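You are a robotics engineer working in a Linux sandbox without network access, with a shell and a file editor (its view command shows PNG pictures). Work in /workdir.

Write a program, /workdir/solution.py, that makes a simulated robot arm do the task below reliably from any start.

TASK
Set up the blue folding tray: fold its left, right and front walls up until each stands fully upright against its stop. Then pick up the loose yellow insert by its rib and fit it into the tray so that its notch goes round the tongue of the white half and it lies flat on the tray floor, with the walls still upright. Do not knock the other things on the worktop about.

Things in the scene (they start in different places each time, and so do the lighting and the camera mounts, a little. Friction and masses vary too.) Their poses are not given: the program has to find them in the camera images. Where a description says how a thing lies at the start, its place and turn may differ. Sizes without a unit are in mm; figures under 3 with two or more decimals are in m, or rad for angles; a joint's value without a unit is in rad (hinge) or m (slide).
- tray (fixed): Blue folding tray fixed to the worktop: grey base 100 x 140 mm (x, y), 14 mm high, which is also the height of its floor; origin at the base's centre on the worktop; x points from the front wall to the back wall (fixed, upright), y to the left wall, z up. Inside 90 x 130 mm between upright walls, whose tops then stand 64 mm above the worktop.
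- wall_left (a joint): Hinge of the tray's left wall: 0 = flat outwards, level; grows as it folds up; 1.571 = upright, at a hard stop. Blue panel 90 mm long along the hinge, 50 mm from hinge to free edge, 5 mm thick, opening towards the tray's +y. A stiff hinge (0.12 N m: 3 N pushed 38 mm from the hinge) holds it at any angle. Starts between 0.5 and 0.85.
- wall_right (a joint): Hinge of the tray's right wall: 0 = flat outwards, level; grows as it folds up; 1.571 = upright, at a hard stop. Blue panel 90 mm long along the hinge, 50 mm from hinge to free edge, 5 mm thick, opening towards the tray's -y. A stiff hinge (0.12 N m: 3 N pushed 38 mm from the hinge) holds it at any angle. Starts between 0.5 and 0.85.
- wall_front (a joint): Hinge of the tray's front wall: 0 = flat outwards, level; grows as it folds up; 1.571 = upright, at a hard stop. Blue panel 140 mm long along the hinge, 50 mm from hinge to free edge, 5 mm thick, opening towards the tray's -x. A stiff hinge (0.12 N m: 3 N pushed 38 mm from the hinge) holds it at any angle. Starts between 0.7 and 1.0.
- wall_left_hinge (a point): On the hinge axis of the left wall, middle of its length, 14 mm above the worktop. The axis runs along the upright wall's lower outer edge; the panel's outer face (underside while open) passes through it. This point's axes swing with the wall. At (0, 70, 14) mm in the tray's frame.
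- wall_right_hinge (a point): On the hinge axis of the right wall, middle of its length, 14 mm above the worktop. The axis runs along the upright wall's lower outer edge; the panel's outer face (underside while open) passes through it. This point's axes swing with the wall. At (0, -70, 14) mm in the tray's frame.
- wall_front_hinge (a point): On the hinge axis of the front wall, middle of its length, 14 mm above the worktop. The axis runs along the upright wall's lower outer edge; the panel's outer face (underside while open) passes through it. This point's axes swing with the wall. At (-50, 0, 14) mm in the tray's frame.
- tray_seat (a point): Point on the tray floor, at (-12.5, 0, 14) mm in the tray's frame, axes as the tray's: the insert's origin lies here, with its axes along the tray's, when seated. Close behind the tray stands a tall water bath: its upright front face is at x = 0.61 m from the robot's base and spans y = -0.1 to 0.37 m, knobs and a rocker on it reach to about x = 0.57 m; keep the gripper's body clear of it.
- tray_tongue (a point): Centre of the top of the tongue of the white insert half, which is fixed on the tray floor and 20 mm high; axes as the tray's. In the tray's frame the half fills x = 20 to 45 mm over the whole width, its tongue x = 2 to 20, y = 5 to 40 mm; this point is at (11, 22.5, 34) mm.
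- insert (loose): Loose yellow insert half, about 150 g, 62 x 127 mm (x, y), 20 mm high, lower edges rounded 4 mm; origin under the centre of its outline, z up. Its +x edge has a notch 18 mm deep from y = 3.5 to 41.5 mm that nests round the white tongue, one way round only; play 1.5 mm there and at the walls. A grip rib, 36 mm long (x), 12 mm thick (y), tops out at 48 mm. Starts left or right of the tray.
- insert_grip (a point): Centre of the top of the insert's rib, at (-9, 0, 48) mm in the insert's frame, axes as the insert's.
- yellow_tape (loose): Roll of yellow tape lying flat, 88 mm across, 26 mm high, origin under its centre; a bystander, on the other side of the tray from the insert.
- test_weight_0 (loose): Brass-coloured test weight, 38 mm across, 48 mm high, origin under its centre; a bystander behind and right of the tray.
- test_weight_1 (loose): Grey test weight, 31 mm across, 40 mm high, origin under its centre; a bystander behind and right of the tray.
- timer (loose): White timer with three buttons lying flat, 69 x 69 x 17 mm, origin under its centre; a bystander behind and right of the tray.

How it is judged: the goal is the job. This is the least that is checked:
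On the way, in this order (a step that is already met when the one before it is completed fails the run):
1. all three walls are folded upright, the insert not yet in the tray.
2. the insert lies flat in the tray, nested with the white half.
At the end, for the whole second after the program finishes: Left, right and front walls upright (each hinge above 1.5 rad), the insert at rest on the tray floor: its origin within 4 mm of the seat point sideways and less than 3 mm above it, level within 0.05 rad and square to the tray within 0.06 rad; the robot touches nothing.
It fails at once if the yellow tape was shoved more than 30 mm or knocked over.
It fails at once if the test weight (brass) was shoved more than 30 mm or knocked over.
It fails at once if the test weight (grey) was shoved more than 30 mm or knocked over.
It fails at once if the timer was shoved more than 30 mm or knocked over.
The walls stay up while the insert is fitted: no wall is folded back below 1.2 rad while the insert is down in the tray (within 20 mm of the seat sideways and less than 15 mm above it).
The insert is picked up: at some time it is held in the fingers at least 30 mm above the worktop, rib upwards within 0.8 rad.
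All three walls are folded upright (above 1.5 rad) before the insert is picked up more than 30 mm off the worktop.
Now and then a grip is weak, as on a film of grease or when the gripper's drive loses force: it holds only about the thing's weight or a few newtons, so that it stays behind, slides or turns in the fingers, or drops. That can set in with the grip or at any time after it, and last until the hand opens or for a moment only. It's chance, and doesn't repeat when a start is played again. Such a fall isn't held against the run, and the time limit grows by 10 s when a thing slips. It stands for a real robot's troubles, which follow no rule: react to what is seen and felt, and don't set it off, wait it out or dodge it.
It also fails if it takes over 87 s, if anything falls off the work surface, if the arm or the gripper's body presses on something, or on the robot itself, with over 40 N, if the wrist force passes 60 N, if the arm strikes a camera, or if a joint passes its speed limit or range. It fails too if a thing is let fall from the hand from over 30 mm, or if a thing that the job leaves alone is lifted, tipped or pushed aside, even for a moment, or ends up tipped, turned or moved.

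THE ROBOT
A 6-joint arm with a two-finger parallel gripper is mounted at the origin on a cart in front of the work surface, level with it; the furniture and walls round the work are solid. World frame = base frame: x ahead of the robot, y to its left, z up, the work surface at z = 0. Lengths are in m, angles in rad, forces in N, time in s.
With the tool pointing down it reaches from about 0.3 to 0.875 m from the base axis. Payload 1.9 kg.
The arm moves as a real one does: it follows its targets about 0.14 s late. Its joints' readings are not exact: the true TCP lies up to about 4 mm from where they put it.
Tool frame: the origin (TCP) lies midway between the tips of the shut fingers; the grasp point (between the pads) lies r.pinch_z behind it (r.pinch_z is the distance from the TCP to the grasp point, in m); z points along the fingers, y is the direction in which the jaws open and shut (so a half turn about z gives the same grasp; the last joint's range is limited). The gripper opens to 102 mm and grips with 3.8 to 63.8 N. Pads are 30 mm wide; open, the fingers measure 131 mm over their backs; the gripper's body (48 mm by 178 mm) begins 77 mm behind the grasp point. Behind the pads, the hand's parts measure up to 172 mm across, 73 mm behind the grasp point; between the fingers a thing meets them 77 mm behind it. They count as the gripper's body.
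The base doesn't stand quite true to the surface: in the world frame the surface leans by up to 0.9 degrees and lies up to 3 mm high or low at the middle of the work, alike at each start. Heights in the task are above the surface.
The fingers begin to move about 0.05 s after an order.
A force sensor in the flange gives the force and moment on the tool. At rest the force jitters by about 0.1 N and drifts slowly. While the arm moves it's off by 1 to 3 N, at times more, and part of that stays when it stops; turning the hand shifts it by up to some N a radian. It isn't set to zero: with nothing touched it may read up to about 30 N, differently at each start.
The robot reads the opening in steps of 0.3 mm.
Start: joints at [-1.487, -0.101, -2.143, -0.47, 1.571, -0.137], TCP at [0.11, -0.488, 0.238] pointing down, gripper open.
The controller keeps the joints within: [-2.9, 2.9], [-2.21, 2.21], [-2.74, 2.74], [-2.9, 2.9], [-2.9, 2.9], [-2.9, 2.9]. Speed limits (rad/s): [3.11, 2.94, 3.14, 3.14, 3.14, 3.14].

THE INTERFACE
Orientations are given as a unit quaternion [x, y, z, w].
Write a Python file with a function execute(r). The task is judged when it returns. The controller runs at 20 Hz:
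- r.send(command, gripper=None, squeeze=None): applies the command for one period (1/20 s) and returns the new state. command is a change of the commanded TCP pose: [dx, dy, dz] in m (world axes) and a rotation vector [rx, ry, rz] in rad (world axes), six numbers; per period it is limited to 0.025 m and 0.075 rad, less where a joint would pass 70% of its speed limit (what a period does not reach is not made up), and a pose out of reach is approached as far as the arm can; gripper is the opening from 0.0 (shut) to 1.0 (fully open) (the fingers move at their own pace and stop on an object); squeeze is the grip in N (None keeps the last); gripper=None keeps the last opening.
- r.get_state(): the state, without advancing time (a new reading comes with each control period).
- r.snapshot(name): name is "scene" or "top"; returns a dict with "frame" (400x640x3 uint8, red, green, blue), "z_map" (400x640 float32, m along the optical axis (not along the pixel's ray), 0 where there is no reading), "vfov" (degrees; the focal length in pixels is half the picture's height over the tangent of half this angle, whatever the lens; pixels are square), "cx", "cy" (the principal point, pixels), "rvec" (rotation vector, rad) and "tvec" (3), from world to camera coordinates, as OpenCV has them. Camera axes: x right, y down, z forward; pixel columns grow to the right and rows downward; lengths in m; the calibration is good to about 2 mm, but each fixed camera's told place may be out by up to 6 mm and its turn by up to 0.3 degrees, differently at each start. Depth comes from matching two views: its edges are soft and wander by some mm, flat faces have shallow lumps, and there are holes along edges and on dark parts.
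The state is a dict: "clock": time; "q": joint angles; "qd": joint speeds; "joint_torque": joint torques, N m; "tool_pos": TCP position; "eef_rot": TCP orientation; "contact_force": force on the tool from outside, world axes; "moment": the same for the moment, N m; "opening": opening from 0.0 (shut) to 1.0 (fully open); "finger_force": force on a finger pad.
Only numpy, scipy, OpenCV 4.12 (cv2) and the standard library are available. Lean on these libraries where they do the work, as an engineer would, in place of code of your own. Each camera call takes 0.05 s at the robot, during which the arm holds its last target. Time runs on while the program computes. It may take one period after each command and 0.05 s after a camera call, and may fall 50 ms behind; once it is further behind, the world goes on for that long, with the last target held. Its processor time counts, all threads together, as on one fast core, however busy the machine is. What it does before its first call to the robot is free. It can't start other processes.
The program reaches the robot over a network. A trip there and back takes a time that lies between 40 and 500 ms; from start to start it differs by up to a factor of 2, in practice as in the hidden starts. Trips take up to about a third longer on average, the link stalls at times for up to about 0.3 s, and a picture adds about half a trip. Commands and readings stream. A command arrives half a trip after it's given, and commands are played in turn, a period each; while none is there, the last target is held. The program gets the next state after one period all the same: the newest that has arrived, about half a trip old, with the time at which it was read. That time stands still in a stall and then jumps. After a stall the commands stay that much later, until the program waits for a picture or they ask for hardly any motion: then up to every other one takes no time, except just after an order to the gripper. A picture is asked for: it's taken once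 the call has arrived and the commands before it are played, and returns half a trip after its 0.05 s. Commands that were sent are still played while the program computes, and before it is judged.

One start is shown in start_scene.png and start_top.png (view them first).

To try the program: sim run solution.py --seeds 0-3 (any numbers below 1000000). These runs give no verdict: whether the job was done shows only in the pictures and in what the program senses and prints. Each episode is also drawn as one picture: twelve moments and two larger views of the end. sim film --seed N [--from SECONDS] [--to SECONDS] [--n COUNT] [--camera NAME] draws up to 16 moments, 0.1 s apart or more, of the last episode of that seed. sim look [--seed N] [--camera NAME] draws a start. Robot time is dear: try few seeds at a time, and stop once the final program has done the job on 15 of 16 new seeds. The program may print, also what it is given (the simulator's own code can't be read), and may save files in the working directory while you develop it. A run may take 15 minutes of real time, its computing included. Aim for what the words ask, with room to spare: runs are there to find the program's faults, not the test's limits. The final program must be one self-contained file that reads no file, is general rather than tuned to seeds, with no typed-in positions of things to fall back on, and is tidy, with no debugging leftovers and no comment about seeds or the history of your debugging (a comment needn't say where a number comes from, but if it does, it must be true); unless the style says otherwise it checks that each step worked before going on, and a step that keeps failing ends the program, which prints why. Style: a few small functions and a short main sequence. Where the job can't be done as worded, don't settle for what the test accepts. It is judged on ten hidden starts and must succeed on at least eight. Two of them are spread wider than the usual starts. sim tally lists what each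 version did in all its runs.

View /workdir/start_scene.png

View /workdir/start_top.png

```bash
cd /workdir; ls -la; sim --help; sim run --help; sim look --help; sim film --help; nproc; python3 -c "import matplotlib; print(1)"
```

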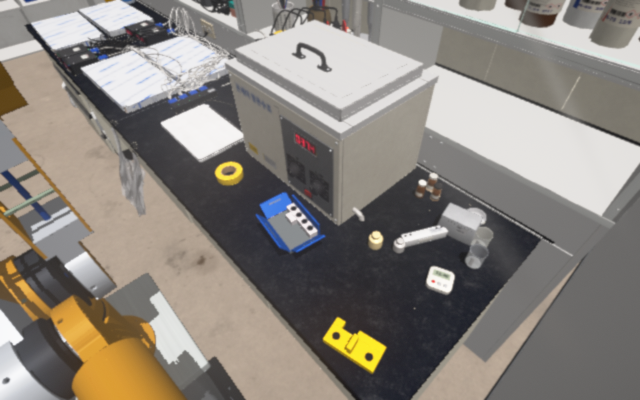

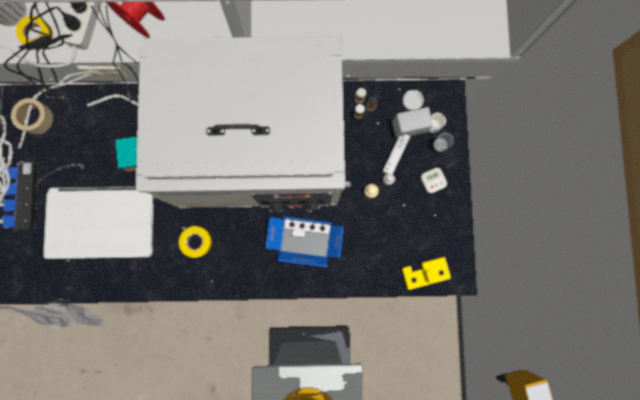

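```text
total 704
drwxr-xr-x  3 agent agent   4096 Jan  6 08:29 .
drwxr-xr-x 23 root  root    4096 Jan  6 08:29 ..
drwxr-xr-x  2 agent agent   4096 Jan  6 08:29 pics
-rw-r--r--  1 agent agent 330755 Jan  1  1970 start_scene.png
-rw-r--r--  1 agent agent 373467 Jan  1  1970 start_top.png
usage: sim [-h] {run,look,film,tally} ...

positional arguments:
  {run,look,film,tally}

options:
  -h, --help            show this help message and exit
usage: sim run [-h] [--seeds SEEDS] [--film] program

positional arguments:
  program

options:
  -h, --help     show this help message and exit
  --seeds SEEDS
  --film
usage: sim look [-h] [--seed SEED] [--camera CAMERA]

options:
  -h, --help       show this help message and exit
  --seed SEED
  --camera CAMERA
usage: sim film [-h] [--seed SEED] [--from START] [--to STOP] [--n N]
                [--camera CAMERA]

options:
  -h, --help       show this help message and exit
  --seed SEED
  --from START
  --to STOP
  --n N
  --camera CAMERA
4
Traceback (most recent call last):
  File "<string>", line 1, in <module>
    import matplotlib; print(1)
    ^^^^^^^^^^^^^^^^^
ModuleNotFoundError: No module named 'matplotlib'
```

```bash
cd /workdir; mkdir -p data; cat > grab.py <<'E'
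import numpy as np, pickle, time, os
def execute(r):
    s=r.get_state(); print(s, r.pinch_z, [a for a in dir(r) if not a.startswith('_')])
    d={'s':s}
    for n in ('top','scene'):
        d[n]=[r.snapshot(n) for i in range(4)]
        print(r.get_state()['clock'])
    print({k:v for k,v in d['top'][0].items() if k not in('frame','z_map')})
    print({k:v for k,v in d['scene'][0].items() if k not in('frame','z_map')})
    i=len(os.listdir('data'))
    pickle.dump(d,open('data/g%d_%d.pkl'%(i,os.getpid()),'wb'))
E
sim run grab.py --seeds 0-7; ls data pics
```

```text
seed 0: ran (2.78 s)
  peaks (forces smoothed over 0.04 s; joint_speed as a share of its limit): {'wrist_N': 0.02, 'joint_speed': 0.0}
  printed:
    {'clock': 0.0, 'q': array([-1.48702604, -0.10091405, -2.14259006, -0.46978557,  1.57079446,
           -0.13705651]), 'qd': array([ 0.00058761, -0.00031987, -0.00073391,  0.00037523, -0.00080816,
            0.00022369]), 'joint_torque': array([ 1.75977743e-01, -1.55683755e+01,  2.11550466e+01, -4.51049846e+00,
            1.36643359e-02,  4.61951813e-03]), 'tool_pos': array([ 0.10948878, -0.48767944,  0.23814083]), 'eef_rot': array([ 7.80716354e-01, -6.24885330e-01, -3.77064925e-04, -3.96357183e-04]), 'contact_force': array([  6.32602035,  11.76093709, -19.67420103]), 'moment': array([ 0.40969285, -0.02611685,  0.11705639]), 'finger_force': 0.0, 'opening': 0.9993919183993724} 0.0115 ['Unreachable', 'get_state', 'pinch_z', 'send', 'snapshot']
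    0.7167
    1.4417
    {'vfov': 46.32130155211666, 'cx': 320.05006558972, 'cy': 208.36937034431716, 'rvec': array([ 2.17012839, -2.16448575,  0.11170771]), 'tvec': array([-0.02438712,  0.6228617 ,  1.31741329])}
    {'vfov': 59.27675320645325, 'cx': 323.62868092619493, 'cy': 202.45267603636808, 'rvec': array([ 2.27256556, -0.90405188,  0.29342601]), 'tvec': array([-0.46916093,  0.32154614,  0.80816771])}
seed 1: ran (3.02 s)
  peaks (forces smoothed over 0.04 s; joint_speed as a share of its limit): {'wrist_N': 0.02, 'joint_speed': 0.0}
  printed:
    {'clock': 0.0, 'q': array([-1.48699986, -0.10089006, -2.14262657, -0.46981162,  1.57080186,
           -0.13698727]), 'qd': array([-0.00025259,  0.00027241, -0.00055471,  0.00083033,  0.00152984,
            0.00128383]), 'joint_torque': array([ 1.78408787e-01, -1.55830760e+01,  2.11605951e+01, -4.50883361e+00,
            2.60523935e-02,  1.05749103e-02]), 'tool_pos': array([ 0.10950251, -0.48766683,  0.23811506]), 'eef_rot': array([ 7.80702890e-01, -6.24902136e-01, -3.86249103e-04, -4.11379090e-04]), 'contact_force': array([  1.64153089, -11.49558067,  -5.08090889]), 'moment': array([ 0.03344343, -0.00879538,  0.04453838]), 'finger_force': 0.0, 'opening': 0.9993919183993724} 0.0115 ['Unreachable', 'get_state', 'pinch_z', 'send', 'snapshot']
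    0.8
    1.6667
    {'vfov': 46.32130155211666, 'cx': 320.05006558972, 'cy': 208.36937034431716, 'rvec': array([ 2.16108645, -2.20279382,  0.09019541]), 'tvec': array([-0.02883369,  0.59055319,  1.3276011 ])}
    {'vfov': 59.27675320645325, 'cx': 323.62868092619493, 'cy': 202.45267603636808, 'rvec': array([ 2.27211246, -0.88629224,  0.31901274]), 'tvec': array([-0.48379405,  0.34177848,  0.78469908])}
seed 2: ran (2.59 s)
  peaks (forces smoothed over 0.04 s; joint_speed as a share of its limit): {'wrist_N': 0.02, 'joint_speed': 0.0}
  printed:
    {'clock': 0.0, 'q': array([-1.48696463, -0.10088916, -2.14260973, -0.46978801,  1.57077338,
           -0.13696626]), 'qd': array([-0.0004041 , -0.00048617,  0.00125545,  0.00131927,  0.00094112,
           -0.0006697 ]), 'joint_torque': array([ 1.76018016e-01, -1.55929579e+01,  2.11546085e+01, -4.51072195e+00,
            1.46815616e-02, -7.94002514e-03]), 'tool_pos': array([ 0.10951297, -0.48766461,  0.23811858]), 'eef_rot': array([ 7.80707341e-01, -6.24896572e-01, -3.99234485e-04, -4.04354761e-04]), 'contact_force': array([ -0.47653554,  -4.1474146 , -16.95932414]), 'moment': array([ 0.06455065, -0.26074057,  0.06323161]), 'finger_force': 0.0, 'opening': 0.9993919183993724} 0.0115 ['Unreachable', 'get_state', 'pinch_z', 'send', 'snapshot']
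    0.6583
    1.25
    {'vfov': 46.32130155211666, 'cx': 320.05006558972, 'cy': 208.36937034431716, 'rvec': array([ 2.13376728, -2.1983787 ,  0.10131406]), 'tvec': array([-0.01687625,  0.60809687,  1.34548565])}
    {'vfov': 59.27675320645325, 'cx': 323.62868092619493, 'cy': 202.45267603636808, 'rvec': array([ 2.28803904, -0.87940351,  0.31621242]), 'tvec': array([-0.48229754,  0.31067719,  0.81259695])}
seed 3: ran (3.06 s)
  peaks (forces smoothed over 0.04 s; joint_speed as a share of its limit): {'wrist_N': 0.02, 'joint_speed': 0.0}
  printed:
    {'clock': 0.0, 'q': array([-1.48699002, -0.10089387, -2.14263588, -0.46979098,  1.57083709,
           -0.13700106]), 'qd': array([-6.04192083e-04,  6.65289380e-04,  6.15784156e-04,  1.56112772e-03,
           -3.50989511e-05, -3.84373902e-04]), 'joint_torque': array([ 1.66635176e-01, -1.56095604e+01,  2.11520829e+01, -4.49814484e+00,
            1.99716899e-02, -1.47235544e-03]), 'tool_pos': array([ 0.10951502, -0.48765654,  0.23810766]), 'eef_rot': array([ 7.80710264e-01, -6.24892911e-01, -3.82456589e-04, -4.32983478e-04]), 'contact_force': array([5.63743089, 0.17592145, 0.91435316]), 'moment': array([-0.01221294, -0.07124656,  0.05154386]), 'finger_force': 0.0, 'opening': 0.9993919183993724} 0.0115 ['Unreachable', 'get_state', 'pinch_z', 'send', 'snapshot']
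    0.825
    1.7
    {'vfov': 46.32130155211666, 'cx': 320.05006558972, 'cy': 208.36937034431716, 'rvec': array([ 2.15995532, -2.18781846,  0.08830305]), 'tvec': array([-0.02803611,  0.60414134,  1.34698673])}
    {'vfov': 59.27675320645325, 'cx': 323.62868092619493, 'cy': 202.45267603636808, 'rvec': array([ 2.29980302, -0.82100694,  0.32102339]), 'tvec': array([-0.48317494,  0.31205846,  0.809939  ])}
seed 4: ran (3.09 s)
  peaks (forces smoothed over 0.04 s; joint_speed as a share of its limit): {'wrist_N': 0.02, 'joint_speed': 0.0}
  printed:
    {'clock': 0.0, 'q': array([-1.48699369, -0.10088895, -2.14261712, -0.46976999,  1.57080732,
           -0.13700284]), 'qd': array([-0.00015275,  0.00034594,  0.00013723,  0.00033856, -0.00035586,
            0.00051271]), 'joint_torque': array([ 1.74062940e-01, -1.56016561e+01,  2.11520327e+01, -4.50627627e+00,
            4.65584516e-03, -5.99935463e-03]), 'tool_pos': array([ 0.1095063 , -0.48765982,  0.23811075]), 'eef_rot': array([ 7.80709676e-01, -6.24893642e-01, -3.95717970e-04, -4.25337599e-04]), 'contact_force': array([-14.2555108 ,  -1.37295527,  -4.20823732]), 'moment': array([-0.07351821,  0.39503876,  0.13442197]), 'finger_force': 0.0, 'opening': 0.9993919183993724} 0.0115 ['Unreachable', 'get_state', 'pinch_z', 'send', 'snapshot']
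    0.825
    1.725
    {'vfov': 46.32130155211666, 'cx': 320.05006558972, 'cy': 208.36937034431716, 'rvec': array([ 2.13310108, -2.20384619,  0.11974324]), 'tvec': array([-0.02441769,  0.62757941,  1.30784353])}
    {'vfov': 59.27675320645325, 'cx': 323.62868092619493, 'cy': 202.45267603636808, 'rvec': array([ 2.30412853, -0.89836957,  0.31311475]), 'tvec': array([-0.48242205,  0.32791464,  0.81009096])}
seed 5: ran (2.87 s)
  peaks (forces smoothed over 0.04 s; joint_speed as a share of its limit): {'wrist_N': 0.02, 'joint_speed': 0.0}
  printed:
    {'clock': 0.0, 'q': array([-1.48698804, -0.10091671, -2.14262393, -0.4698309 ,  1.57081229,
           -0.13703574]), 'qd': array([ 0.00031019,  0.00134051, -0.00010952, -0.00020352,  0.00057938,
            0.00020459]), 'joint_torque': array([ 1.75171823e-01, -1.56222026e+01,  2.11408041e+01, -4.50110925e+00,
            1.64699679e-03,  5.35449870e-03]), 'tool_pos': array([ 0.10951135, -0.4876723 ,  0.23813373]), 'eef_rot': array([ 7.80721735e-01, -6.24878613e-01, -3.65746400e-04, -3.97351938e-04]), 'contact_force': array([  2.52585756, -13.77302219,  -2.75286342]), 'moment': array([-0.93703245, -0.08244277, -0.45695072]), 'finger_force': 0.0, 'opening': 0.9993919183993724} 0.0115 ['Unreachable', 'get_state', 'pinch_z', 'send', 'snapshot']
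    0.8333
    1.525
    {'vfov': 46.32130155211666, 'cx': 320.05006558972, 'cy': 208.36937034431716, 'rvec': array([ 2.1422253 , -2.18516262,  0.12124617]), 'tvec': array([-0.0263275 ,  0.61304595,  1.33734173])}
    {'vfov': 59.27675320645325, 'cx': 323.62868092619493, 'cy': 202.45267603636808, 'rvec': array([ 2.24670168, -0.91243551,  0.32847555]), 'tvec': array([-0.4720142 ,  0.36387239,  0.77217481])}
seed 6: ran (3.07 s)
  peaks (forces smoothed over 0.04 s; joint_speed as a share of its limit): {'wrist_N': 0.02, 'joint_speed': 0.0}
  printed:
    {'clock': 0.0, 'q': array([-1.48702839, -0.10092101, -2.14262488, -0.46980221,  1.57076468,
           -0.13697078]), 'qd': array([-0.00067678,  0.00110576,  0.00057233,  0.00024263, -0.00018432,
            0.00060335]), 'joint_torque': array([ 1.70576953e-01, -1.56028393e+01,  2.11538668e+01, -4.49577060e+00,
            2.54104510e-02,  5.14819899e-03]), 'tool_pos': array([ 0.1094797 , -0.48767063,  0.2381293 ]), 'eef_rot': array([ 7.80688837e-01, -6.24919702e-01, -3.91742890e-04, -3.90159921e-04]), 'contact_force': array([-5.97499105, 15.77708235,  1.72339827]), 'moment': array([ 0.49302173,  0.22437358, -0.40824596]), 'finger_force': 0.0, 'opening': 0.9993919183993724} 0.0115 ['Unreachable', 'get_state', 'pinch_z', 'send', 'snapshot']
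    0.775
    1.7083
    {'vfov': 46.32130155211666, 'cx': 320.05006558972, 'cy': 208.36937034431716, 'rvec': array([ 2.19353223, -2.14260136,  0.09911251]), 'tvec': array([-0.05937321,  0.59992513,  1.34632527])}
    {'vfov': 59.27675320645325, 'cx': 323.62868092619493, 'cy': 202.45267603636808, 'rvec': array([ 2.278532  , -0.90861923,  0.30647698]), 'tvec': array([-0.47311014,  0.35775987,  0.80166636])}
seed 7: ran (2.92 s)
  peaks (forces smoothed over 0.04 s; joint_speed as a share of its limit): {'wrist_N': 0.02, 'joint_speed': 0.0}
  printed:
    {'clock': 0.0, 'q': array([-1.4870188 , -0.10088806, -2.14263045, -0.46984095,  1.57080753,
           -0.13702726]), 'qd': array([-0.00050446,  0.00010413,  0.00054702,  0.00099032,  0.00121238,
           -0.00047862]), 'joint_torque': array([ 1.73771847e-01, -1.55901999e+01,  2.11447803e+01, -4.48507939e+00,
            6.09160787e-03, -1.54550568e-02]), 'tool_pos': array([ 0.10949508, -0.48767415,  0.2381182 ]), 'eef_rot': array([ 7.80709473e-01, -6.24893922e-01, -3.76111430e-04, -4.04832456e-04]), 'contact_force': array([  3.34067095, -11.05681666,   1.17703486]), 'moment': array([-0.25521518, -0.09222716, -0.09937478]), 'finger_force': 0.0, 'opening': 0.9993919183993724} 0.0115 ['Unreachable', 'get_state', 'pinch_z', 'send', 'snapshot']
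    0.7167
    1.5667
    {'vfov': 46.32130155211666, 'cx': 320.05006558972, 'cy': 208.36937034431716, 'rvec': array([ 2.17225147, -2.20381906,  0.12086387]), 'tvec': array([-0.05010086,  0.60086065,  1.31920334])}
    {'vfov': 59.27675320645325, 'cx': 323.62868092619493, 'cy': 202.45267603636808, 'rvec': array([ 2.23487153, -0.92934457,  0.33579834]), 'tvec': array([-0.47453864,  0.34991096,  0.78268197])}
8 run
data:
g0_866.pkl
g1_867.pkl
g2_864.pkl
g3_865.pkl
g4_910.pkl
g5_906.pkl
g6_913.pkl
g7_916.pkl

pics:
```

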